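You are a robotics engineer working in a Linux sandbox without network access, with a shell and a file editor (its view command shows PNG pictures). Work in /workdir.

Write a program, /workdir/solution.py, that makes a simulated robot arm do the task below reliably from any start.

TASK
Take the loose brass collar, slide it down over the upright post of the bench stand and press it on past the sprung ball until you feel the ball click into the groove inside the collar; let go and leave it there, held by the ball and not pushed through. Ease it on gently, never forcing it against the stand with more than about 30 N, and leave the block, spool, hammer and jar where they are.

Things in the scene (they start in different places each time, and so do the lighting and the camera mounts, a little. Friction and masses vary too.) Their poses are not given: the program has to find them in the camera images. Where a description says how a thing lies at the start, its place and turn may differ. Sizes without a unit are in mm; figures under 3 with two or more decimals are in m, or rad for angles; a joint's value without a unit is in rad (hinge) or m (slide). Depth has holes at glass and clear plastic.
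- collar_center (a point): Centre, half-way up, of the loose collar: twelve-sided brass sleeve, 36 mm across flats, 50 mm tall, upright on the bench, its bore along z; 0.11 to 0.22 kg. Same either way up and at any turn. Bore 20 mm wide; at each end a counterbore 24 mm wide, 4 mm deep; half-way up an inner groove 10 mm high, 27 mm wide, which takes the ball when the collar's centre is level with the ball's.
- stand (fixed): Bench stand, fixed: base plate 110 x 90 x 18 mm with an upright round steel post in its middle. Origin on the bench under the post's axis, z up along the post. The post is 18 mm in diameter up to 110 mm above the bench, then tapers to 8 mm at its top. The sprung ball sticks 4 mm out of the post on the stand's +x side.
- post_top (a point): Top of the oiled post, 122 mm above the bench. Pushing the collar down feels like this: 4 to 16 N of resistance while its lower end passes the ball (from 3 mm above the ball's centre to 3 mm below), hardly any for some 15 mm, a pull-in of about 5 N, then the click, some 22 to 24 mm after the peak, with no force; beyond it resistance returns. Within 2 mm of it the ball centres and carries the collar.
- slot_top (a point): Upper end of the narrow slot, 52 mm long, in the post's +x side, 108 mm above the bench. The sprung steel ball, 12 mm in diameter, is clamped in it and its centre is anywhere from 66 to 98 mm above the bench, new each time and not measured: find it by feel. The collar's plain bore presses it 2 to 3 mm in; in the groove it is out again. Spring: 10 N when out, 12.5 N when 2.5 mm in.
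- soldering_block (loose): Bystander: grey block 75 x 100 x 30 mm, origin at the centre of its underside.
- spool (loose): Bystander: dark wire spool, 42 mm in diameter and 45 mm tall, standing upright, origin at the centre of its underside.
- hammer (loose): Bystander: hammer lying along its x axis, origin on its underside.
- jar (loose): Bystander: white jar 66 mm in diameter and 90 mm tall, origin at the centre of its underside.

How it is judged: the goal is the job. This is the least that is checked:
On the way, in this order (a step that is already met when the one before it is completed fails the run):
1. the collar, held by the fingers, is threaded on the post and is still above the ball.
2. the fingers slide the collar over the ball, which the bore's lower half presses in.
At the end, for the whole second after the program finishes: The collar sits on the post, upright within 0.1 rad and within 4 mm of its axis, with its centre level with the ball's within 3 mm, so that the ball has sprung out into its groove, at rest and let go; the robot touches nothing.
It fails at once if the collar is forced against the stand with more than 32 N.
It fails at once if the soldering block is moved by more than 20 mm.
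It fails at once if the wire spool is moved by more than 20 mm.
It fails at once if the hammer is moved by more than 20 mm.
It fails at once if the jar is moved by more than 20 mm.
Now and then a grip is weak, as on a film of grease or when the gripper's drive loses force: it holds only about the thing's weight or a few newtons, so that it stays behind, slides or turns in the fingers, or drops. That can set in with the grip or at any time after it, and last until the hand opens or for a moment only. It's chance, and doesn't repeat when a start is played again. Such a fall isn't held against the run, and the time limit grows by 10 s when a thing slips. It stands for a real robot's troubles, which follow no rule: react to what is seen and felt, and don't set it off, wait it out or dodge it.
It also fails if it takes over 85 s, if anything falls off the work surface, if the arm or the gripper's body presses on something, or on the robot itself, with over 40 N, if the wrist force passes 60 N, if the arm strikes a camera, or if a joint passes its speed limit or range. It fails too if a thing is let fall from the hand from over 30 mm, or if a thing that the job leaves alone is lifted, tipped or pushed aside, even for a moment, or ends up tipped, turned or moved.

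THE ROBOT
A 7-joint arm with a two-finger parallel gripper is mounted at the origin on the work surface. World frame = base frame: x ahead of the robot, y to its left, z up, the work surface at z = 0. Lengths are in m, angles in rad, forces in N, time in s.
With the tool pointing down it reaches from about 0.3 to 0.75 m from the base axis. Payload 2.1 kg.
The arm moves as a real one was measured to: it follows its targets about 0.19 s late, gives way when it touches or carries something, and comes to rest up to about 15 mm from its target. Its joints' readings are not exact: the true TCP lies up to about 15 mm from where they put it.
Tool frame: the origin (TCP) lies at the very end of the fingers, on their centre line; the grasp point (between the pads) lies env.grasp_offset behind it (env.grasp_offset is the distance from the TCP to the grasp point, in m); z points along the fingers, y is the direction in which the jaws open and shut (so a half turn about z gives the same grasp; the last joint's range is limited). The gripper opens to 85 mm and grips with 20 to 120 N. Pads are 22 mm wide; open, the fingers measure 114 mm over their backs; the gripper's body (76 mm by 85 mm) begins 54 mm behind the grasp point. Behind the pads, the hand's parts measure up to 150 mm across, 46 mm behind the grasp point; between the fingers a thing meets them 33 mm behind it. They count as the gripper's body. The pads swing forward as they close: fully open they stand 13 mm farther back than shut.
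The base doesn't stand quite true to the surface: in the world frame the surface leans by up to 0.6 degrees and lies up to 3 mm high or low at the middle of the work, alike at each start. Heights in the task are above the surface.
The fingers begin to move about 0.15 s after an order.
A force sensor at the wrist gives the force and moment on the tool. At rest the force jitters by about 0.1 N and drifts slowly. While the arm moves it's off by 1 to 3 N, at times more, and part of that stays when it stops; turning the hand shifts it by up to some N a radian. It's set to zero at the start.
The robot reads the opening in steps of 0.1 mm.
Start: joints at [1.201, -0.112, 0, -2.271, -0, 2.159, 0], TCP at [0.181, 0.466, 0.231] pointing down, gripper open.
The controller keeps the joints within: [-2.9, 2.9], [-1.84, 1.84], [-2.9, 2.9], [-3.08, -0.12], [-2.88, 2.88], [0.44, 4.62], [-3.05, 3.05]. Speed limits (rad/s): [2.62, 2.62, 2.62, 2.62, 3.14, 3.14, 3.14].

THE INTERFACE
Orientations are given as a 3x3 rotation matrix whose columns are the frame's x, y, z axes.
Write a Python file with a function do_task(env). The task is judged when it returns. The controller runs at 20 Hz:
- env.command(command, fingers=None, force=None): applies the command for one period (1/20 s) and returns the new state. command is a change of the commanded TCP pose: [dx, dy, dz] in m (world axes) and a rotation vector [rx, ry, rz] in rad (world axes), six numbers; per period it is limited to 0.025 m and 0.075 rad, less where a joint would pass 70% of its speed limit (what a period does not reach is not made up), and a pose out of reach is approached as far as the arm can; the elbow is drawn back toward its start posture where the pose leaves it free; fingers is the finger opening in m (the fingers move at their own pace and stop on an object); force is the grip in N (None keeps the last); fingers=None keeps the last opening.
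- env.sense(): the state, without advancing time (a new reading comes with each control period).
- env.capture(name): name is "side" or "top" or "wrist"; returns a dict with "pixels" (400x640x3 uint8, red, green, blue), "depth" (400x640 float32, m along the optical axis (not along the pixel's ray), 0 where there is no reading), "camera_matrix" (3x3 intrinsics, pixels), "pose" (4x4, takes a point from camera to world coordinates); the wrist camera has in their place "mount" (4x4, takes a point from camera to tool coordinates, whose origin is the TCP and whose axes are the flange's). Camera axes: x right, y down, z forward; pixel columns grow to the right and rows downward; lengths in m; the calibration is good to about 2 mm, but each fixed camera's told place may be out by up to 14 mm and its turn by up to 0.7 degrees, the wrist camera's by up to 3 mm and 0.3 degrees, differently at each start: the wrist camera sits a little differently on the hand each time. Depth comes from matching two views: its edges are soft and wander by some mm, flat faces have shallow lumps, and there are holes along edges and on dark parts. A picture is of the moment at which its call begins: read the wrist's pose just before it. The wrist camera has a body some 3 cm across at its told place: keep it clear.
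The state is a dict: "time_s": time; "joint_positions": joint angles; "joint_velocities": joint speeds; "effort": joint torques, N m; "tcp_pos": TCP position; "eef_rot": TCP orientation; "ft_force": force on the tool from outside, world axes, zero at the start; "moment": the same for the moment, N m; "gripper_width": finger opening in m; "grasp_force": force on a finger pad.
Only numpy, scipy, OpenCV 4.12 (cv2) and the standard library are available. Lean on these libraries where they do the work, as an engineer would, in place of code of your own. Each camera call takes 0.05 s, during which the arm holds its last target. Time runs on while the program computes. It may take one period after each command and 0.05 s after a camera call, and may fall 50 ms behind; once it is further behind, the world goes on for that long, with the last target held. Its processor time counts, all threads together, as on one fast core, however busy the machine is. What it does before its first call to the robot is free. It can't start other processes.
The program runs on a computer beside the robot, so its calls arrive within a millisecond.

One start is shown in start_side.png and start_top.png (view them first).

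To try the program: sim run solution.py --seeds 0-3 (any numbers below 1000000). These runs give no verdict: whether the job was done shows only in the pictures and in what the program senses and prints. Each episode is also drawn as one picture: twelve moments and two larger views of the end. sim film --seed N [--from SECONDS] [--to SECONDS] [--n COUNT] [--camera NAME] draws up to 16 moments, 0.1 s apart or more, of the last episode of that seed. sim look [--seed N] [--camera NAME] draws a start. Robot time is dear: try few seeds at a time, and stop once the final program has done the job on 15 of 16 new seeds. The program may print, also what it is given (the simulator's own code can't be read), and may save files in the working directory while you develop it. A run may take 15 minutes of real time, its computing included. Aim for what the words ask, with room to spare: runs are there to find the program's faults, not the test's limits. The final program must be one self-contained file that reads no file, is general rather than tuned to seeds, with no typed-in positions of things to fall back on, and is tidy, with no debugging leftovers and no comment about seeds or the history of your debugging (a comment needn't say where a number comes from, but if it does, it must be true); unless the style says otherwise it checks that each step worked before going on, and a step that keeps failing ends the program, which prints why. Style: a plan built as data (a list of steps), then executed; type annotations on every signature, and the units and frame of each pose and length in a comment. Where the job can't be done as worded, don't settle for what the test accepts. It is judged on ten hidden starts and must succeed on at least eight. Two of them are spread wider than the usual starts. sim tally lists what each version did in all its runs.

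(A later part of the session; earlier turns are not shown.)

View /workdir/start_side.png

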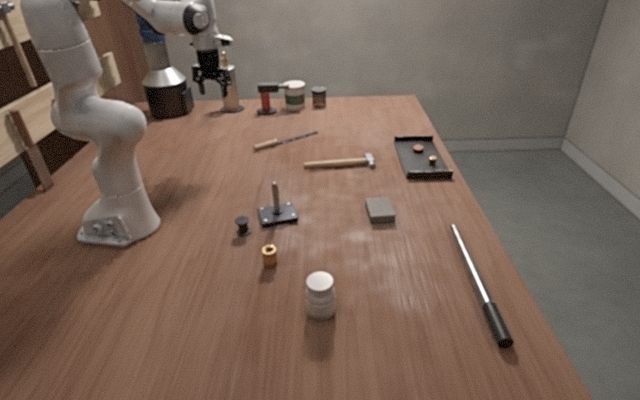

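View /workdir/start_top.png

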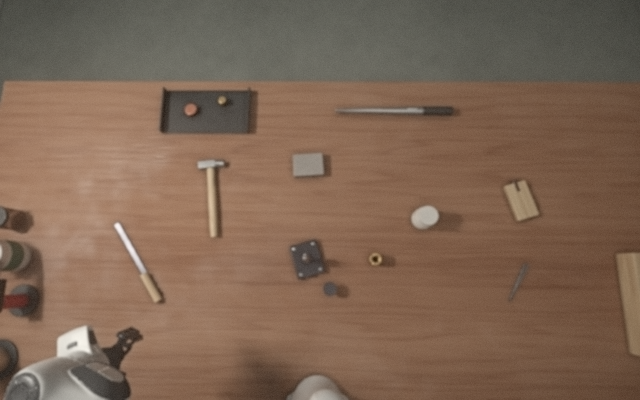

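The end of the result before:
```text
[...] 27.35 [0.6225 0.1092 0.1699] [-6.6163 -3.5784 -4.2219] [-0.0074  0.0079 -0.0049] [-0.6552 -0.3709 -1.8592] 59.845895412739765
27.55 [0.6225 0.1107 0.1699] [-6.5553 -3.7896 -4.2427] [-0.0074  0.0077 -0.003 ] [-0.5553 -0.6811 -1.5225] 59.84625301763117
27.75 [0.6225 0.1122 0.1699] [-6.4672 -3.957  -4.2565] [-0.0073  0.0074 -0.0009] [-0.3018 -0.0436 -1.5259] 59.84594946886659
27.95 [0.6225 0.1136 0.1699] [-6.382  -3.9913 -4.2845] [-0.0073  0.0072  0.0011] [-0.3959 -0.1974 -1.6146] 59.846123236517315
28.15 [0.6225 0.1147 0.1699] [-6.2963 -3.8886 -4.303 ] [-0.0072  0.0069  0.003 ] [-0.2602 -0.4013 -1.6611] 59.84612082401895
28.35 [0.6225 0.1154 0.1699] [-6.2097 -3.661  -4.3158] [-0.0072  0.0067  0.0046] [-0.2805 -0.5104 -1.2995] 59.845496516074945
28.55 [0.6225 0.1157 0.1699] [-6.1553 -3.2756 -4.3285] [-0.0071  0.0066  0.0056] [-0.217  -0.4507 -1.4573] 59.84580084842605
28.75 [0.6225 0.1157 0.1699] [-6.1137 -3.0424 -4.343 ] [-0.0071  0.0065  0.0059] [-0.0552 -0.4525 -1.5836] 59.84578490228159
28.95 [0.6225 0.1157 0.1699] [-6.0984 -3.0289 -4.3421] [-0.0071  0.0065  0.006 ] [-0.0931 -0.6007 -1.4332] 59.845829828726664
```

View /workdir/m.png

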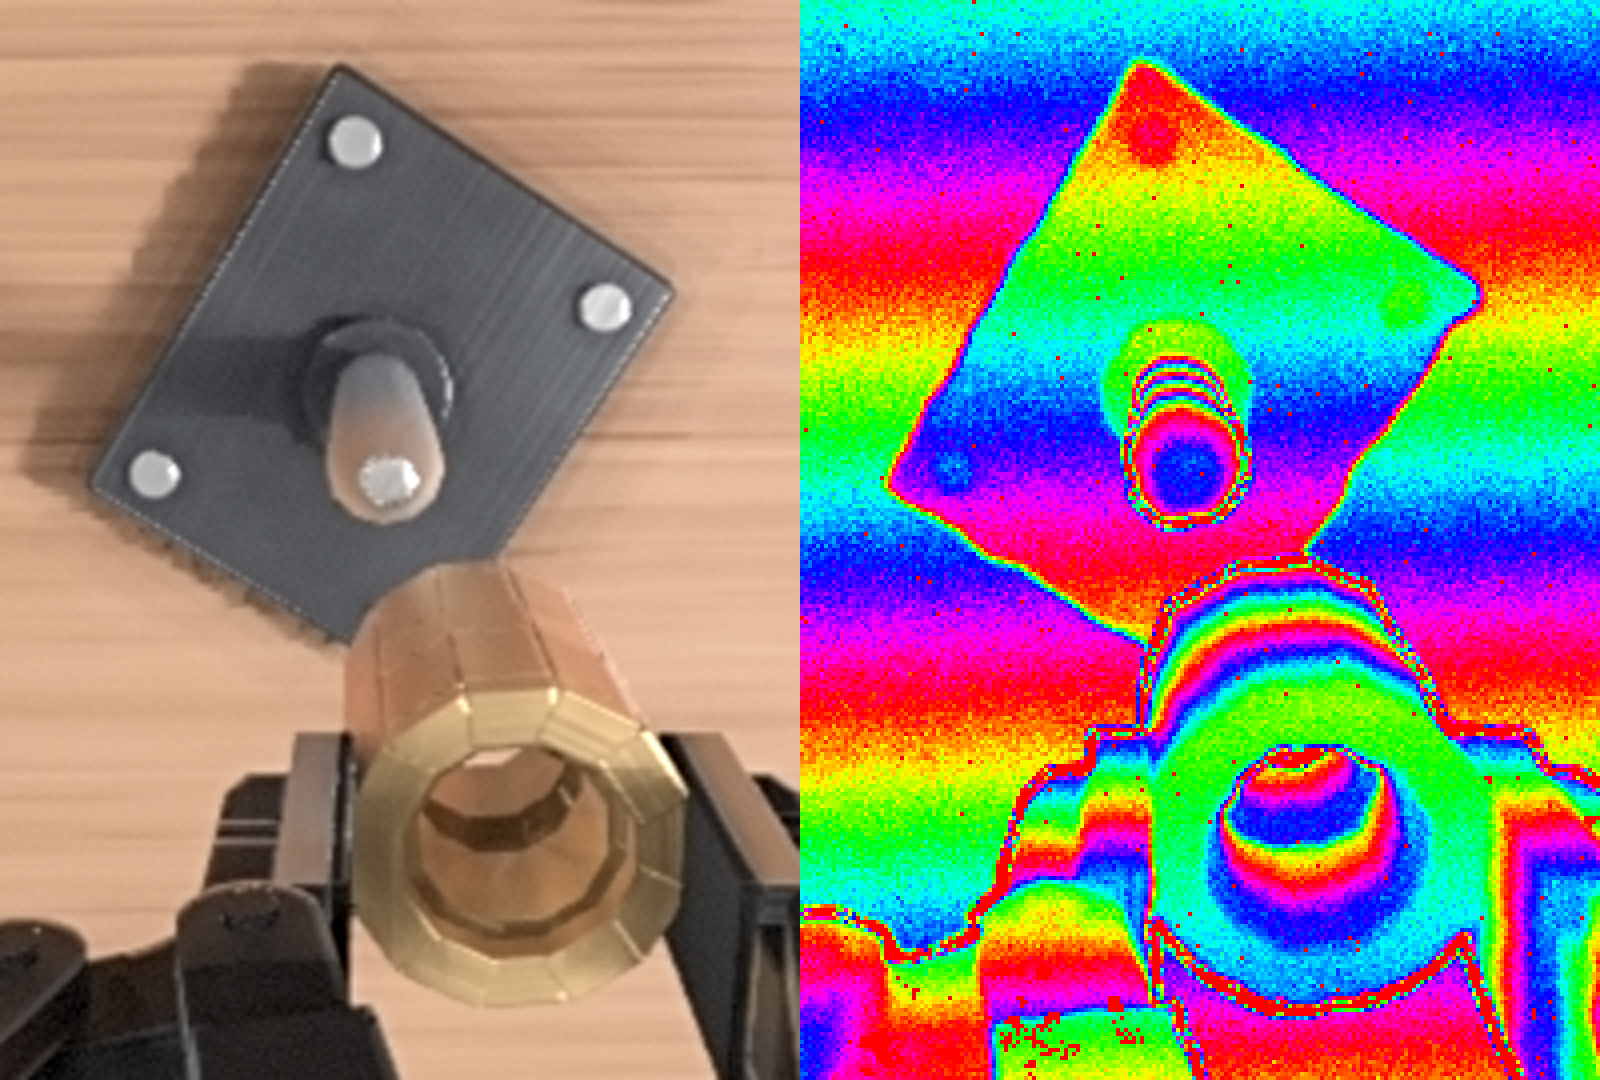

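```bash
cd /workdir; cat > solution.py <<'E'
"""Press the brass collar down the stand's post until the sprung ball clicks into its groove.

Units are m, rad, N and s throughout. Frames:
  world  the base frame, levelled with the wrist camera so that the bench is z = 0 under the hand;
  tool   origin at the TCP, z along the fingers, y along the jaws' travel;
  map    the base frame as the top camera sees it (out by up to some cm), z above the bench.
"""
from __future__ import annotations

from collections import Counter, deque
from dataclasses import dataclass, field
from typing import Any, Callable

import cv2
import numpy as np
from scipy.optimize import least_squares
from scipy.spatial.transform import Rotation

Array = np.ndarray
UP = np.array([0.0, 0.0, 1.0])
PERIOD = 0.05               # s, one control period
LAG_PERIODS = 4             # the arm follows its target this many periods late

# The parts (m; heights above the bench).
COLLAR_LENGTH = 0.050
COLLAR_RADIUS = 0.0183      # between the flats' and the corners' radius
COUNTERBORE_RADIUS = 0.012
POST_TOP = 0.122
POST_SHOULDER = 0.110
POST_RADIUS = 0.009
TIP_RADIUS = 0.004
BALL_LOWEST = 0.066
BALL_HIGHEST = 0.098
PEAK_TO_CLICK = 0.023       # collar travel from the peak of resistance to the click

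# The handling.
TRAVEL_HEIGHT = 0.175       # m, world z of the TCP at which a held collar clears the post
GRIP_DEPTH = 0.0165         # m, tool: collar's top behind the TCP; leaves the post room in the hand
GRIP_FORCE = 70.0           # N
OPENING = 0.070             # m, between the pads around the collar
PUSH_LIMIT = 23.0           # N, the most that is ever asked of the collar along the post
SLIP_LIMIT = 0.003          # m, tool: slide in the fingers that counts as a slip

# Boxes around the open hand (m, tool): half size in x, half size in y, from z, to z.
HAND_BOXES = ((0.013, 0.052, -0.035, 0.0), (0.020, 0.075, -0.110, -0.035),
              (0.042, 0.045, -0.200, -0.070), (0.090, 0.045, -0.260, -0.120))


class StepFailed(Exception):
    """A step's check did not hold."""


@dataclass
class Collar:
    """The collar's pose, in the frame named where it is used."""
    centre: Array           # m
    axis: Array             # unit vector

    def end(self, sign: float) -> Array:
        """Centre of the end face that the axis points to (+1) or away from (-1), in m."""
        return self.centre + sign * self.axis * COLLAR_LENGTH / 2


# ---------------------------------------------------------------- geometry

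def turn(rotvec: Array) -> Array:
    """Rotation matrix of a rotation vector (rad)."""
    return Rotation.from_rotvec(rotvec).as_matrix()


def rotvec_of(matrix: Array) -> Array:
    """Rotation vector (rad) of a rotation matrix."""
    return Rotation.from_matrix(matrix).as_rotvec()


def swing(source: Array, goal: Array) -> Array:
    """The least rotation that takes one direction to another."""
    return Rotation.align_vectors([goal], [source])[0].as_matrix()


def azimuth(point: Array) -> float:
    """Bearing (rad) of a world point or direction about the base axis."""
    return float(np.arctan2(point[1], point[0]))


def pointing_down(yaw: float, pitch: float = 0.0) -> Array:
    """World orientation of a hand whose x axis bears `yaw`, pitched about its jaws' axis (rad)."""
    return turn(UP * yaw) @ np.diag([1.0, -1.0, -1.0]) @ turn(np.array([0.0, pitch, 0.0]))


def at_height(point: Array, height: float) -> Array:
    """The point (m) above or below `point` whose z is `height`."""
    return np.array([point[0], point[1], height])


def limited(vector: Array, length: float) -> Array:
    """The vector, shortened to `length` if it is longer."""
    return vector * min(1.0, length / max(float(np.linalg.norm(vector)), 1e-12))


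def clearance(obstacles: Array, tcp: Array, rot: Array) -> float:
    """Least distance (m) from points to the open hand at a pose, both in the same frame."""
    local = (obstacles - tcp) @ rot
    gaps = [np.maximum(np.abs(local - [0, 0, (z0 + z1) / 2]) - [x, y, (z1 - z0) / 2], 0)
            for x, y, z0, z1 in HAND_BOXES]
    return float(np.linalg.norm(gaps, axis=2).min(initial=1.0))


# ---------------------------------------------------------------- vision

def unproject(shot: dict, pose: Array, stride: int = 1) -> Array:
    """A picture's points (m) in the frame that `pose` takes the camera to; NaN without depth."""
    depth = shot["depth"][::stride, ::stride]
    depth = np.where(depth > 0, depth, np.nan)
    rows, cols = np.indices(depth.shape) * stride
    k = shot["camera_matrix"]
    points = np.dstack([(cols - k[0, 2]) / k[0, 0] * depth, (rows - k[1, 2]) / k[1, 1] * depth, depth])
    return points @ pose[:3, :3].T + pose[:3, 3]


def warmth(pixels: Array) -> Array:
    """Red over blue as a share of brightness: high on brass, low on grey things."""
    rgb = pixels.astype(np.float32)
    return (rgb[..., 0] - rgb[..., 2]) / (rgb.sum(axis=-1) + 1.0)


def thinned(points: Array, count: int) -> Array:
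    """At most `count` of the points, evenly picked."""
    return points[::len(points) // count + 1]


def fit_bench(points: Array) -> Array:
    """Coefficients of the plane z = a x + b y + c (m) that most of the low points lie on."""
    low = thinned(points[np.abs(points[..., 2]) < 0.05], 4000)
    if len(low) < 200:
        raise StepFailed("the bench is not in view")
    design = np.c_[low[:, :2], np.ones(len(low))]
    plane = np.array([0.0, 0.0, np.median(low[:, 2])])
    for band in (0.012, 0.007, 0.004, 0.003):
        near = np.abs(design @ plane - low[:, 2]) < band
        plane = np.linalg.lstsq(design[near], low[near, 2], rcond=None)[0]
    return plane


def regions(mask: Array, least: int) -> list[Array]:
    """Masks of a mask's connected parts of at least `least` pixels, bridging pinholes."""
    closed = cv2.morphologyEx(mask.astype(np.uint8), cv2.MORPH_CLOSE, np.ones((3, 3), np.uint8))
    count, labels, stats, _ = cv2.connectedComponentsWithStats(closed)
    return [(labels == i) & mask for i in range(1, count) if stats[i, cv2.CC_STAT_AREA] >= least]


def cylindrical(points: Array, collar: Collar) -> tuple[Array, Array]:
    """Points' distances (m) from the collar's axis and along it from its centre."""
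    along = (points - collar.centre) @ collar.axis
    return np.linalg.norm(points - collar.centre - along[:, None] * collar.axis, axis=1), along


def off_collar(points: Array, collar: Collar) -> Array:
    """Points' signed distances (m) from the collar's wall."""
    radial, along = cylindrical(points, collar)
    across = np.maximum(radial - COLLAR_RADIUS, COUNTERBORE_RADIUS - radial)
    beyond = np.abs(along) - COLLAR_LENGTH / 2
    return (np.hypot(np.maximum(across, 0), np.maximum(beyond, 0))
            + np.minimum(np.maximum(across, beyond), 0))


def fit_collar(points: Array, guess: Collar, may_tilt: bool = True) -> tuple[Collar, float]:
    """Refine a collar pose on points; also the share of the points near it that lie on it."""
    collar, share = guess, 0.0
    for reach in (0.006, 0.003):
        radial, along = cylindrical(points, collar)
        near = ((radial > COUNTERBORE_RADIUS) & (radial < COLLAR_RADIUS + reach)
                & (np.abs(along) < COLLAR_LENGTH / 2 + reach))
        if near.sum() < 60:
            return guess, 0.0
        sample, start = thinned(points[near], 500), collar
        sideways = np.linalg.svd(start.axis[None])[2][1:] * (1 / COLLAR_LENGTH if may_tilt else 0)

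        def posed(change: Array) -> Collar:
            axis = start.axis + change[3:] @ sideways
            return Collar(start.centre + change[:3], axis / np.linalg.norm(axis))

        fit = least_squares(lambda change: np.r_[off_collar(sample, posed(change)), 0.05 * change],
                            np.zeros(5), loss="soft_l1", f_scale=0.0005, x_scale=0.005,
                            ftol=1e-3, max_nfev=12)
        collar = posed(fit.x)
        share = float(np.mean(np.abs(off_collar(sample, collar)) < 0.0015))
    return collar, share


def find_collar(points: Array, pixels: Array, near: Array) -> Collar | None:
    """The collar, standing or lying, in a wrist picture's world points, about `near` (m, world)."""
    around = np.linalg.norm(points[..., :2] - near[:2], axis=-1) < 0.12
    brass = warmth(pixels)
    cloud = points[around & (points[..., 2] > 0.006)]
    best, best_share = None, 0.7
    for part in regions(around & (points[..., 2] > 0.033), 60):
        if np.median(brass[part]) < 0.07:
            continue
        blob = points[part]
        top = np.percentile(blob[:, 2], 90)
        crest = blob[np.abs(blob[:, 2] - top) < 0.004]
        (x, y), sides, angle = cv2.minAreaRect(crest[:, :2].astype(np.float32) * 1000)
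        middle = np.array([x, y, 0.0]) / 1000
        if not 0.028 < max(sides) / 1000 < 0.065:
            continue
        bearing = np.radians(angle + (90 if sides[1] > sides[0] else 0))
        standing = Collar(middle + UP * (top - COLLAR_LENGTH / 2), UP)
        lying = Collar(middle + UP * (top - COLLAR_RADIUS), turn(UP * bearing)[:, 0])
        for guess in (standing, lying):
            collar, share = fit_collar(cloud, guess, may_tilt=guess is lying)
            share *= np.mean(np.abs(off_collar(blob, collar)) < 0.005)
            if share > best_share and collar.centre[2] > 0.014:
                best, best_share = collar, share
    return best


def find_post(points: Array, near: Array) -> Array | None:
    """The post's top (m, world) in a wrist picture's world points, about `near` (m, world)."""
    high = ((np.linalg.norm(points[..., :2] - near[:2], axis=-1) < 0.06)
            & (np.abs(points[..., 2] - POST_TOP + 0.005) < 0.010))
    parts = regions(high, 60)
    if not parts:
        return None
    head = points[max(parts, key=np.sum)]
    tip = np.median(head[head[:, 2] > np.percentile(head[:, 2], 90) - 0.003], axis=0)
    body = points[(np.linalg.norm(points[..., :2] - tip[:2], axis=-1) < POST_RADIUS + 0.003)
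                  & (points[..., 2] > BALL_HIGHEST) & (points[..., 2] < POST_TOP + 0.005)]
    taper = np.arctan2(POST_RADIUS - TIP_RADIUS, POST_TOP - POST_SHOULDER)

    def off_post(top: Array) -> Array:
        radial, above = np.linalg.norm(body[:, :2] - top[:2], axis=1), body[:, 2] - top[2]
        cone = (radial - TIP_RADIUS) * np.cos(taper) + above * np.sin(taper)
        return np.max([above, cone, radial - POST_RADIUS], axis=0)

    fit = least_squares(off_post, tip, loss="soft_l1", f_scale=0.0005, x_scale=0.005, ftol=1e-4)
    fits = np.mean(np.abs(fit.fun) < 0.0015) > 0.6 and abs(fit.x[2] - POST_TOP) < 0.005
    return fit.x if fits else None


# ---------------------------------------------------------------- the arm

class Arm:
    """Servoes the soft, sticky arm onto world poses by biasing its commanded pose."""

    def __init__(self, env: Any) -> None:
        self.env = env
        self.state = env.sense()
        self.level = np.eye(3)                      # turns the reported orientation into world
        self.bench_z = 0.0                          # m, reported z of the bench under the hand
        self.sent_pos = self.pos                    # m, world: the commanded pose
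        self.sent_rot = self.rot
        self.goal_pos = self.pos                    # m, world: the wanted pose
        self.goal_rot = self.rot
        self.bias_pos = np.zeros(3)                 # m, world: commanded less wanted
        self.bias_rot = np.zeros(3)                 # rad, world
        self.history: deque = deque([(self.pos, self.rot)] * LAG_PERIODS, maxlen=LAG_PERIODS)
        self.fingers: float | None = None           # m, ordered opening

    @property
    def pos(self) -> Array:
        """TCP position (m, world)."""
        return self.state["tcp_pos"] - UP * self.bench_z

    @property
    def rot(self) -> Array:
        """Tool orientation (world)."""
        return self.level @ self.state["eef_rot"]

    @property
    def force(self) -> Array:
        """Force on the tool (N, world), with the sensor's offset."""
        return np.array(self.state["ft_force"])

    def send(self) -> None:
        """Command the wanted pose plus the bias for one period."""
        shift = limited(self.goal_pos + self.bias_pos - self.sent_pos, 0.024)
        spin = limited(rotvec_of(turn(self.bias_rot) @ self.goal_rot @ self.sent_rot.T), 0.07)
        self.sent_pos, self.sent_rot = self.sent_pos + shift, turn(spin) @ self.sent_rot
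        self.history.append((self.goal_pos, self.goal_rot))
        self.state = self.env.command(np.r_[shift, self.level.T @ spin], self.fingers, GRIP_FORCE)

    def servo(self, gain: float = 0.16) -> None:
        """One period in free space, working off the error from where the arm should be by now."""
        pos, rot = self.history[0]
        self.bias_pos = limited(self.bias_pos + gain * limited(pos - self.pos, 0.006), 0.04)
        self.bias_rot = limited(self.bias_rot + gain * limited(rotvec_of(rot @ self.rot.T), 0.02), 0.12)
        self.send()

    def hold(self, seconds: float) -> Array:
        """Keep the command as it is; the mean force meanwhile (N, world)."""
        forces = []
        for _ in range(round(seconds / PERIOD)):
            self.send()
            forces.append(self.force)
        return np.mean(forces, axis=0)

    def anchor(self) -> None:
        """Take the present pose as the wanted one, leaving the command as it is."""
        self.goal_pos, self.goal_rot = self.pos, self.rot
        self.bias_pos = self.sent_pos - self.pos
        self.bias_rot = rotvec_of(self.sent_rot @ self.rot.T)
        self.history.extend([(self.pos, self.rot)] * LAG_PERIODS)

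    def move(self, pos: Array, rot: Array | None = None, speed: float = 0.25,
             within: float = 0.003, force_limit: float = 15.0) -> None:
        """Go round the base to a pose (m, world) at a mean `speed` (m/s), to `within` m of it."""
        rot = self.goal_rot if rot is None else rot
        ends = np.array([[np.hypot(*p[:2]), azimuth(p), p[2]] for p in (self.goal_pos, pos)])
        first = turn(-UP * ends[0, 1]) @ self.goal_rot
        spin = rotvec_of(turn(-UP * ends[1, 1]) @ rot @ first.T)
        angle = np.linalg.norm(spin) + abs(ends[1, 1] - ends[0, 1])
        count = int(max(np.linalg.norm(pos - self.goal_pos) / speed, angle / 0.85, 0.4) / PERIOD)
        force_before, close = self.force, 0
        for i in range(1, count + 50):
            share = (1 - np.cos(np.pi * min(i / count, 1.0))) / 2
            radius, bearing, height = ends[0] + share * (ends[1] - ends[0])
            self.goal_pos = turn(UP * bearing) @ [radius, 0.0, height]
            self.goal_rot = turn(UP * bearing) @ turn(share * spin) @ first
            self.servo(0.16 if i > count else 0.08)
            if np.linalg.norm(self.force - force_before) > force_limit:
                self.goal_pos, self.goal_rot = self.pos, self.rot
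                self.hold(0.2)
                raise StepFailed("the hand met something on its way")
            error = max(np.linalg.norm(pos - self.pos), 0.2 * np.linalg.norm(rotvec_of(rot @ self.rot.T)))
            close = close + 1 if i > count and error < within else 0
            if close >= 3:
                return
        if error > within + 0.004:
            raise StepFailed(f"the arm stopped {error * 1000:.0f} mm from its goal")

    def set_fingers(self, opening: float) -> None:
        """Order an opening (m) and wait until the fingers rest."""
        self.fingers = opening
        self.hold(0.3)
        for _ in range(30):
            before = self.state["gripper_width"]
            self.hold(0.1)
            if abs(self.state["gripper_width"] - before) < 0.0003:
                return

    def shoot(self, stride: int) -> tuple[Array, Array, Array, Array]:
        """A wrist picture: points (m, tool), pixels, and the TCP's world pose at that moment."""
        self.state = self.env.sense()
        pos, rot = self.pos, self.rot
        shot = self.env.capture("wrist")
        self.state = self.env.sense()
        return unproject(shot, shot["mount"], stride), shot["pixels"][::stride, ::stride], pos, rot

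    def look(self) -> tuple[Array, Array]:
        """Level the world frame on the bench; points (m, world) beyond the fingertips, and pixels."""
        local, pixels, pos, rot = self.shoot(1)
        local[local[..., 2] < 0.004] = np.nan
        slope_x, slope_y, offset = fit_bench(local[::4, ::4] @ rot.T + UP * pos[2])
        tilt = swing(np.array([-slope_x, -slope_y, 1.0]), UP)
        self.level = tilt @ self.level
        self.bench_z += offset
        self.sent_pos, self.sent_rot = self.sent_pos - UP * offset, tilt @ self.sent_rot
        self.goal_pos, self.goal_rot = self.goal_pos - UP * offset, tilt @ self.goal_rot
        self.history.extend([(self.goal_pos, self.goal_rot)] * LAG_PERIODS)
        return local @ (tilt @ rot).T + pos - UP * offset, pixels


# ---------------------------------------------------------------- what the steps share

@dataclass
class Job:
    arm: Arm
    home: Array                                     # m, world: TCP out of the top camera's way
    obstacles: Array = field(default_factory=lambda: np.zeros((0, 3)))  # m, map
    map_shift: Array = field(default_factory=lambda: np.zeros(3))       # m, world less map
    stand_on_map: Array | None = None               # m, map
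    collar_on_map: Array | None = None              # m, map
    post: Array | None = None                       # m, world: the post's top
    collar: Collar | None = None                    # world: where it was last seen loose
    held: Collar | None = None                      # tool: in the fingers, axis toward their tips
    rest_force: Array = field(default_factory=lambda: np.zeros(3))      # N, world: collar hanging free
    seat: float | None = None                       # m, world z of the collar's centre at the click


def held_in_world(job: Job) -> Collar:
    """The held collar's world pose, its axis pointing away from the hand."""
    return Collar(job.arm.pos + job.arm.rot @ job.held.centre, job.arm.rot @ job.held.axis)


def see_held(job: Job) -> float:
    """Measure the collar's pose in the fingers anew; how far (m) it has slid into the hand."""
    if job.arm.state["gripper_width"] < 0.028:
        raise StepFailed("the collar has left the fingers")
    local = job.arm.shoot(2)[0]
    local = local[(np.abs(local[..., 0]) < 0.04) & (np.abs(local[..., 1] - job.held.centre[1]) < 0.015)
                  & (np.abs(local[..., 2]) < 0.052)]
    radial, along = cylindrical(local, job.held)
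    rim = along[(radial > COUNTERBORE_RADIUS + 0.001) & (radial < COLLAR_RADIUS - 0.001)]
    if len(rim) < 20:
        raise StepFailed("the collar is not seen in the fingers")
    slid = np.percentile(rim, 35) + COLLAR_LENGTH / 2
    seen, share = fit_collar(local, Collar(job.held.centre + slid * job.held.axis, job.held.axis))
    if share < 0.6:
        raise StepFailed("the collar sits askew in the fingers")
    before, job.held = job.held, seen
    return float(before.centre[2] - seen.centre[2])


def roomiest(job: Job, tcp: Array, ignore: Array) -> Array:
    """The downward world orientation with room at `tcp`, but for the thing at `ignore` (m, world)."""
    others = job.obstacles + job.map_shift
    others = others[(np.linalg.norm(others[:, :2] - ignore[:2], axis=1) > 0.035)
                    & (np.linalg.norm(others - tcp, axis=1) < 0.25)]
    turns = np.radians(np.arange(-84, 85, 12))
    merit = [min(clearance(others, tcp, pointing_down(azimuth(tcp) + a)), 0.03) - 0.004 * abs(a)
             for a in turns]
    return pointing_down(azimuth(tcp) + turns[np.argmax(merit)])


# ---------------------------------------------------------------- the steps

def survey(job: Job) -> None:
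    """Map the bench with the top camera: the stand, the collar and whatever stands about."""
    shot = job.arm.env.capture("top")
    points = unproject(shot, shot["pose"])
    radius = np.linalg.norm(points[..., :2], axis=-1)
    points[~((radius > 0.22) & (radius < 0.84) & (points[..., 0] > 0.15))] = np.nan
    plane = fit_bench(points)
    points[..., 2] -= points[..., :2] @ plane[:2] + plane[2]
    height = points[..., 2]
    job.obstacles = points[(height > 0.012) & (height < 0.14)]

    stands = []
    for part in regions((height > 0.06) & (height < 0.14), 3):
        spike = np.median(points[part], axis=0)
        ring = np.abs(np.linalg.norm(points[..., :2] - spike[:2], axis=-1) - 0.033) < 0.009
        stands.append((np.mean(np.abs(height[ring] - 0.018) < 0.007), spike))
    on_plate, spike = max(stands, key=lambda stand: stand[0], default=(0.0, None))
    if on_plate < 0.4:
        raise StepFailed("the top camera does not see the stand")
    job.stand_on_map = at_height(spike, 0.0)

    beside_tall = cv2.dilate((height > 0.08).astype(np.uint8), np.ones((5, 5), np.uint8)) > 0
    raised = np.where((height > 0.025) & ~beside_tall, np.minimum(height, 0.045) - 0.025, 0.0)
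    brass = cv2.GaussianBlur(raised * np.clip(warmth(shot["pixels"]) - 0.1, 0, 0.06), (0, 0), 4)
    rows, cols = np.nonzero((brass > 0.7 * brass.max()) & (raised > 0))
    peak = np.unravel_index(np.argmax(brass), brass.shape)
    mine = np.hypot(rows - peak[0], cols - peak[1]) < 10
    if not mine.any():
        raise StepFailed("the top camera does not see the collar")
    job.collar_on_map = at_height(points[rows[mine], cols[mine]].mean(axis=0), 0.0)


def locate_collar(job: Job) -> None:
    """Measure the loose collar with the wrist camera."""
    arm, guess = job.arm, job.collar_on_map + job.map_shift
    arm.fingers = OPENING
    arm.move(at_height(guess, TRAVEL_HEIGHT), roomiest(job, at_height(guess, 0.033), guess), speed=0.3)
    job.collar = find_collar(*arm.look(), guess)
    if job.collar is None:
        raise StepFailed("the wrist camera does not see the collar")
    job.map_shift = at_height(job.collar.centre - job.collar_on_map, 0.0)


def grip(job: Job) -> None:
    """Take the standing collar by its upper end."""
    arm, top = job.arm, job.collar.end(1)
    tcp = top - UP * GRIP_DEPTH
    arm.move(top + UP * 0.025, roomiest(job, tcp, top), within=0.004)
    arm.move(tcp, speed=0.07, within=0.0012)
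    arm.set_fingers(0.0)
    job.held = Collar(UP * (COLLAR_LENGTH / 2 - GRIP_DEPTH), UP)
    see_held(job)


def lift(job: Job) -> None:
    """Raise the collar, checking that it comes along."""
    arm = job.arm
    arm.move(arm.goal_pos + UP * 0.015, within=0.008)
    if abs(see_held(job)) > SLIP_LIMIT:
        raise StepFailed("the collar stayed behind")
    arm.move(at_height(arm.goal_pos, TRAVEL_HEIGHT), within=0.01)
    see_held(job)


def aim(job: Job) -> None:
    """See the post and the held collar from one spot, and bring the collar just over the post."""
    arm, guess = job.arm, job.stand_on_map + job.map_shift
    rot = roomiest(job, at_height(guess, 0.07), guess)
    arm.move(at_height(guess, TRAVEL_HEIGHT) + 0.04 * rot[:, 0], rot)
    job.post = find_post(arm.look()[0], guess)
    if job.post is None:
        raise StepFailed("the wrist camera does not see the post")
    see_held(job)
    rot = swing(rot @ job.held.axis, -UP) @ rot
    arm.move(job.post + UP * 0.012 - rot @ job.held.end(1), rot, within=0.0015)
    job.rest_force = arm.hold(0.2)


def press(job: Job) -> None:
    arm = job.arm
    upright = arm.goal_rot
    peak, peak_z, phase = 0, 0, 0
    free = arm.bias_pos[2]
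    for i in range(400):
        f = arm.force - job.rest_force
        z = held_in_world(job).end(1)[2]
        if z > 0.112:
            arm.bias_pos[:2] += 0.12 * (arm.goal_pos - arm.pos)[:2]
        arm.bias_pos[:2] += 0.0002 * f[:2]
        arm.bias_rot += 0.1 * rotvec_of(upright @ arm.rot.T)
        if f[2] < 1.5 and phase == 0:
            free = arm.sent_pos[2] - arm.pos[2]
        if phase == 0 and f[2] > peak:
            peak, peak_z = f[2], z
        if phase == 0 and peak > 3.5 and f[2] < 0.6 * peak:
            phase = 1
            arm.goal_pos = at_height(arm.goal_pos, arm.pos[2] + free - arm.bias_pos[2])
        arm.goal_pos = arm.goal_pos - UP * PERIOD * (0.018 if phase == 0 else 0.01)
        if f[2] > 20 or (phase == 1 and z < peak_z - 0.02 and f[2] > 4) or z < 0.036:
            break
        arm.send()
    print('peak', peak, peak_z, 'end', z, f)
    for i in range(30):
        f = arm.force - job.rest_force
        arm.bias_pos += 0.0003 * f
        arm.send()
    print(see_held(job), held_in_world(job))


def let_go(job: Job) -> None:
    arm = job.arm
    arm.set_fingers(0.06)
    arm.anchor()
    arm.move(at_height(arm.pos, 0.15), speed=0.1)
    p, px = arm.look()
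    print(fit_collar(p[p[..., 2] > 0.03], held_in_world(job)), find_collar(p, px, job.post))


def do_task(env: Any) -> None:
    arm = Arm(env)
    job = Job(arm, arm.pos)
    for step in (survey, locate_collar, grip, lift, aim, press, let_go):
        step(job)
        print(step.__name__, arm.state["time_s"], job.collar, job.held, job.post)
E
cat > off.py <<'E'
import pickle,glob,time,numpy as np,solution as S
np.set_printoptions(precision=4,suppress=True,linewidth=200)
class E:
    def __init__(s,d): s.d=d
    def sense(s): return s.d['s']
    def capture(s,n): return s.d[n]
for f in sorted(glob.glob('d/cap*')):
    e=E(pickle.load(open(f,'rb')));a=S.Arm(e);j=S.Job(a,a.pos);t=time.time();S.survey(j);print(j.stand_on_map,j.collar_on_map,time.time()-t)
for f in sorted(glob.glob('d/ex*')):
    log,caps=pickle.load(open(f,'rb'))
    for i,c in enumerate(caps):
        e=E({'s':c['s'],'wrist':c});a=S.Arm(e);j=S.Job(a,a.pos);t=time.time();p,px=a.look();t1=time.time()
        if i<2: print(S.find_collar(p,px,a.pos),t1-t,time.time()-t1)
        if i>4: print('post',S.find_post(p,a.pos),time.time()-t1)
        if i>2: j.held=S.Collar(S.UP*.004,S.UP);t=time.time();print(S.see_held(j),j.held,time.time()-t)
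E
OMP_NUM_THREADS=1 python3 off.py
```

```text
[ 0.5739 -0.1162  0.    ] [0.5531 0.1217 0.    ] 0.08940005302429199
[0.5695 0.1009 0.    ] [ 0.6572 -0.0794  0.    ] 0.05587291717529297
[ 0.4212 -0.1388  0.    ] [0.4126 0.1453 0.    ] 0.061557769775390625
[0.5781 0.0767 0.    ] [ 0.5637 -0.1869  0.    ] 0.05264711380004883
[ 0.4677 -0.2363  0.    ] [0.6331 0.0599 0.    ] 0.07155275344848633
[0.5324 0.2495 0.    ] [ 0.5811 -0.0619  0.    ] 0.06304502487182617
[0.5379 0.134  0.    ] [ 0.5545 -0.1578  0.    ] 0.05324220657348633
[ 0.4452 -0.0605  0.    ] [0.5591 0.1308 0.    ] 0.06162714958190918
Collar(centre=array([0.5641, 0.0954, 0.0249]), axis=array([0., 0., 1.])) 0.019711732864379883 0.034412384033203125
Collar(centre=array([0.5635, 0.0953, 0.025 ]), axis=array([0., 0., 1.])) 0.01873469352722168 0.029578447341918945
-0.002920425871207298 Collar(centre=array([-0.0017,  0.001 ,  0.0069]), axis=array([0.0115, 0.0047, 0.9999])) 0.010647296905517578
-0.0029215586664473256 Collar(centre=array([-0.0014,  0.001 ,  0.0069]), axis=array([0.0255, 0.019 , 0.9995])) 0.0089111328125
post [ 0.5889 -0.1487  0.1219] 0.02249932289123535
-0.0029611072190781516 Collar(centre=array([-0.0015,  0.0009,  0.007 ]), axis=array([0.0238, 0.0098, 0.9997])) 0.007958650588989258
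post [ 0.589  -0.1483  0.1217] 0.02536797523498535
-0.0031104921934698325 Collar(centre=array([-0.0015,  0.0009,  0.0071]), axis=array([0.0191, 0.0118, 0.9997])) 0.01150655746459961
Collar(centre=array([ 0.6506, -0.0904,  0.0247]), axis=array([0., 0., 1.])) 0.01767444610595703 0.030246257781982422
Collar(centre=array([ 0.651 , -0.0898,  0.0246]), axis=array([0., 0., 1.])) 0.0178682804107666 0.033193349838256836
-0.004123846004091226 Collar(centre=array([-0.0003, -0.0016,  0.0081]), axis=array([0.0032, 0.0211, 0.9998])) 0.009202003479003906
-0.004077877975156579 Collar(centre=array([-0.0001, -0.0015,  0.0081]), axis=array([0.0162, 0.0169, 0.9997])) 0.008187294006347656
post [0.5698 0.0941 0.1214] 0.02109384536743164
-0.004036238423942011 Collar(centre=array([-0.0001, -0.0016,  0.008 ]), axis=array([0.0153, 0.0174, 0.9997])) 0.00847315788269043
post [0.5698 0.0947 0.1217] 0.02051687240600586
-0.003961080402224475 Collar(centre=array([ 0.    , -0.0015,  0.008 ]), axis=array([0.0166, 0.0172, 0.9997])) 0.007546424865722656
```

```bash
cd /workdir; cat > harness.txt <<'E'

import pickle as _pk, time as _tm
np.set_printoptions(precision=4,suppress=True,linewidth=200)
_do=do_task
class _Env:
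    def __init__(s,e): s.e=e;s.log=[];s.caps=[];s.grasp_offset=e.grasp_offset;s.sum=np.zeros(3);s.mem={}
    def sense(s): return s.e.sense()
    def command(s,c,f=None,F=None):
        import sys
        fr=sys._getframe(1);names=[];job=None
        while fr: names.append(fr.f_code.co_name);job=fr.f_locals.get('job',job);fr=fr.f_back
        f,F=_fault(s,f,F,names,job)
        st=s.e.command(c,f,F);s.sum=s.sum+c[:3];a=job.arm
        s.log.append(dict(st,cmd=s.sum,names=names,bz=a.bench_z,level=a.level,held=None if job.held is None else (job.held.centre,job.held.axis),sent=a.sent_pos,goal=a.goal_pos,brot=a.bias_rot.copy(),rest=job.rest_force,post=job.post));return st
    def capture(s,n):
        st=s.e.sense();c=s.e.capture(n);s.caps.append(dict(c,s=st,name=n));return c
def _fault(s,f,F,names,job): return f,F
#FAULT
def do_task(env):
    e=_Env(env)
    try: _do(e)
    finally:
        n='/workdir/d/r_%d.pkl'%(_tm.time_ns()//1000%10**11);print('LOG',n);_pk.dump((e.log,e.caps),open(n,'wb'))
E
cat > r.sh <<'E'
cat solution.py > t.py
if [ -n "$2" ]; then sed -e "/#FAULT/r $2" harness.txt >> t.py; else cat harness.txt >> t.py; fi
sim run t.py --seeds $1
E
cat > pl.py <<'E'
import pickle,sys,numpy as np,cv2
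from scipy.spatial.transform import Rotation as Ro
def panel(x,ys,lab,W=620,H=300):
    im=np.full((H,W,3),255,'u1');lo=min(np.min(y) for y in ys);hi=max(np.max(y) for y in ys)+1e-6
    X=lambda v:(40+(v-x.min())/(np.ptp(x)+1e-9)*(W-50));Y=lambda v:H-20-(v-lo)/(hi-lo)*(H-40)
    def tk(a,b):
        s=min(c for c in(.001,.002,.005,.01,.02,.05,.1,.2,.5,1,2,5,10,20,50,100) if (b-a)/c<14);return np.arange(np.ceil(a/s)*s,b,s)
    for v in tk(lo,hi): cv2.line(im,(40,int(Y(v))),(W,int(Y(v))),(225,)*3);cv2.putText(im,'%g'%round(v,3),(0,int(Y(v))),0,.35,0)
    for v in tk(x.min(),x.max()): cv2.line(im,(int(X(v)),0),(int(X(v)),H-20),(225,)*3);cv2.putText(im,'%g'%round(v,3),(int(X(v))-8,H-5),0,.35,0)
    for y,c in zip(ys,[(0,0,220),(0,150,0),(220,0,0),(0,150,200),(150,0,150)]):
        p=np.c_[X(x),Y(y)].astype('i4');cv2.polylines(im,[p],0,c,1,cv2.LINE_AA)
    cv2.putText(im,lab,(50,14),0,.45,0);return im
rows=[]
for f in sys.argv[1:]:
    log,_=pickle.load(open(f,'rb'));L=[s for s in log if {'press','thread','seat','draw_up'}&set(s['names'])]
    t=np.array([s['time_s'] for s in L]);F=np.array([s['ft_force']-s['rest'] for s in L])
    ax=np.array([s['level']@s['eef_rot']@s['held'][1] for s in L])
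    b=np.array([s['tcp_pos']-[0,0,s['bz']]+s['level']@s['eef_rot']@s['held'][0] for s in L])+ax*.025
    off=np.array([s['sent']-s['tcp_pos']+[0,0,s['bz']] for s in L])*1e3
    d=(b-np.array([s['post'] for s in L]))*1e3
    rows.append(np.hstack([panel(b[:,2]*1e3,F.T,f+' F vs bottom z'),panel(t,[F[:,2],off[:,2],(b[:,2]*1e3-80)/2],'Fz, cmd offset z, (z-80)/2'),panel(t,[d[:,0],d[:,1],ax[:,0]*100,ax[:,1]*100],'dx dy mm, tilt x y crad')]))
cv2.imwrite('m.png',np.vstack(rows))
E
bash r.sh 1-3 | tee o.txt; python3 pl.py $(grep -o '/workdir/d/r_.*pkl' o.txt)
```

View /workdir/m.png

```text
seed 1: ran (26.26 s, 0.11 s of it while the program computed)
  peaks (forces smoothed over 0.04 s; joint_speed as a share of its limit): {'wrist_N': 9.1, 'joint_speed': 0.28}
  printed:
    survey 0.0 None None None
    locate_collar 3.4 Collar(centre=array([0.5637, 0.0957, 0.0249]), axis=array([0., 0., 1.])) None None
    grip 7.15 Collar(centre=array([0.5637, 0.0957, 0.0249]), axis=array([0., 0., 1.])) Collar(centre=array([-0.0008,  0.0007,  0.0089]), axis=array([-0.0143, -0.0064,  0.9999])) None
    lift 9.25 Collar(centre=array([0.5637, 0.0957, 0.0249]), axis=array([0., 0., 1.])) Collar(centre=array([-0.0006,  0.0007,  0.0089]), axis=array([-0.0053, -0.0026,  1.    ])) None
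    aim 14.3 Collar(centre=array([0.5637, 0.0957, 0.0249]), axis=array([0., 0., 1.])) Collar(centre=array([-0.0006,  0.0006,  0.0089]), axis=array([-0.0018, -0.0028,  1.    ])) [ 0.5876 -0.149   0.1219]
    peak 10.898663345236182 0.08111035051962323 end 0.055875866462496135 [-1.1814  0.4222  4.27  ]
    -9.404373929410188e-05 Collar(centre=array([ 0.5895, -0.1475,  0.082 ]), axis=array([-0.0081,  0.0048, -1.    ]))
    press 22.75 Collar(centre=array([0.5637, 0.0957, 0.0249]), axis=array([0., 0., 1.])) Collar(centre=array([-0.0007,  0.0006,  0.009 ]), axis=array([-0.0027, -0.0063,  1.    ])) [ 0.5876 -0.149   0.1219]
    (Collar(centre=array([ 0.5895, -0.1481,  0.1404]), axis=array([-0.0093,  0.0016, -1.    ])), 0.0) None
    let_go 24.9 Collar(centre=array([0.5637, 0.0957, 0.0249]), axis=array([0., 0., 1.])) Collar(centre=array([-0.0007,  0.0006,  0.009 ]), axis=array([-0.0027, -0.0063,  1.    ])) [ 0.5876 -0.149   0.1219]
    LOG /workdir/d/r_15588032605.pkl
seed 2: ran (27.8 s, 0.1 s of it while the program computed)
  peaks (forces smoothed over 0.04 s; joint_speed as a share of its limit): {'wrist_N': 10.39, 'joint_speed': 0.27}
  printed:
    survey 0.0 None None None
    locate_collar 3.8 Collar(centre=array([ 0.6505, -0.0908,  0.0247]), axis=array([0., 0., 1.])) None None
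    grip 7.4 Collar(centre=array([ 0.6505, -0.0908,  0.0247]), axis=array([0., 0., 1.])) Collar(centre=array([ 0.0005, -0.0019,  0.0088]), axis=array([-0.0194, -0.003 ,  0.9998])) None
    lift 9.65 Collar(centre=array([ 0.6505, -0.0908,  0.0247]), axis=array([0., 0., 1.])) Collar(centre=array([ 0.0006, -0.0019,  0.0088]), axis=array([-0.0062, -0.0062,  1.    ])) None
    aim 15.05 Collar(centre=array([ 0.6505, -0.0908,  0.0247]), axis=array([0., 0., 1.])) Collar(centre=array([ 0.0006, -0.0021,  0.0089]), axis=array([-0.0081, -0.0056,  1.    ])) [0.5694 0.0954 0.1215]
    peak 11.469683290531309 0.06809077341903465 end 0.04292931169769902 [-0.56   -0.3183  4.0496]
    0.00017881734734455888 Collar(centre=array([0.5704, 0.0962, 0.0706]), axis=array([-0.0007, -0.001 , -1.    ]))
    press 24.15 Collar(centre=array([ 0.6505, -0.0908,  0.0247]), axis=array([0., 0., 1.])) Collar(centre=array([ 0.0006, -0.002 ,  0.0087]), axis=array([-0.0005, -0.0044,  1.    ])) [0.5694 0.0954 0.1215]
    (Collar(centre=array([0.5713, 0.0949, 0.1405]), axis=array([ 0.0004, -0.0075, -1.    ])), 0.0) None
    let_go 26.45 Collar(centre=array([ 0.6505, -0.0908,  0.0247]), axis=array([0., 0., 1.])) Collar(centre=array([ 0.0006, -0.002 ,  0.0087]), axis=array([-0.0005, -0.0044,  1.    ])) [0.5694 0.0954 0.1215]
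    LOG /workdir/d/r_15589305736.pkl
seed 3: ran (26.92 s, 0.12 s of it while the program computed)
  peaks (forces smoothed over 0.04 s; joint_speed as a share of its limit): {'wrist_N': 10.67, 'joint_speed': 0.35}
  printed:
    survey 0.0 None None None
    locate_collar 2.3 Collar(centre=array([0.4176, 0.1526, 0.025 ]), axis=array([0., 0., 1.])) None None
    grip 8.0 Collar(centre=array([0.4176, 0.1526, 0.025 ]), axis=array([0., 0., 1.])) Collar(centre=array([-0.0016, -0.0016,  0.0071]), axis=array([-0.012 , -0.0084,  0.9999])) None
    lift 10.0 Collar(centre=array([0.4176, 0.1526, 0.025 ]), axis=array([0., 0., 1.])) Collar(centre=array([-0.0015, -0.0018,  0.007 ]), axis=array([-0.0036, -0.0101,  0.9999])) None
    aim 15.0 Collar(centre=array([0.4176, 0.1526, 0.025 ]), axis=array([0., 0., 1.])) Collar(centre=array([-0.0015, -0.0019,  0.007 ]), axis=array([-0.0064, -0.0045,  1.    ])) [ 0.425  -0.1398  0.1224]
    peak 11.792580667212246 0.08132798519787156 end 0.056314573346404675 [-1.7047  0.3904  4.3068]
    0.00012330158916765404 Collar(centre=array([ 0.4267, -0.1373,  0.0832]), axis=array([-0.0051,  0.0009, -1.    ]))
    press 23.15 Collar(centre=array([0.4176, 0.1526, 0.025 ]), axis=array([0., 0., 1.])) Collar(centre=array([-0.0016, -0.0016,  0.0069]), axis=array([-0.0041, -0.0031,  1.    ])) [ 0.425  -0.1398  0.1224]
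    (Collar(centre=array([ 0.4276, -0.1369,  0.1425]), axis=array([-0.0071, -0.0017, -1.    ])), 0.0) None
    let_go 25.55 Collar(centre=array([0.4176, 0.1526, 0.025 ]), axis=array([0., 0., 1.])) Collar(centre=array([-0.0016, -0.0016,  0.0069]), axis=array([-0.0041, -0.0031,  1.    ])) [ 0.425  -0.1398  0.1224]
    LOG /workdir/d/r_15585456758.pkl
seed 1 drawn, picture: /workdir/pics/film_13_1.png
seed 2 drawn, picture: /workdir/pics/film_13_2.png
seed 3 drawn, picture: /workdir/pics/film_13_3.png
3 run
```

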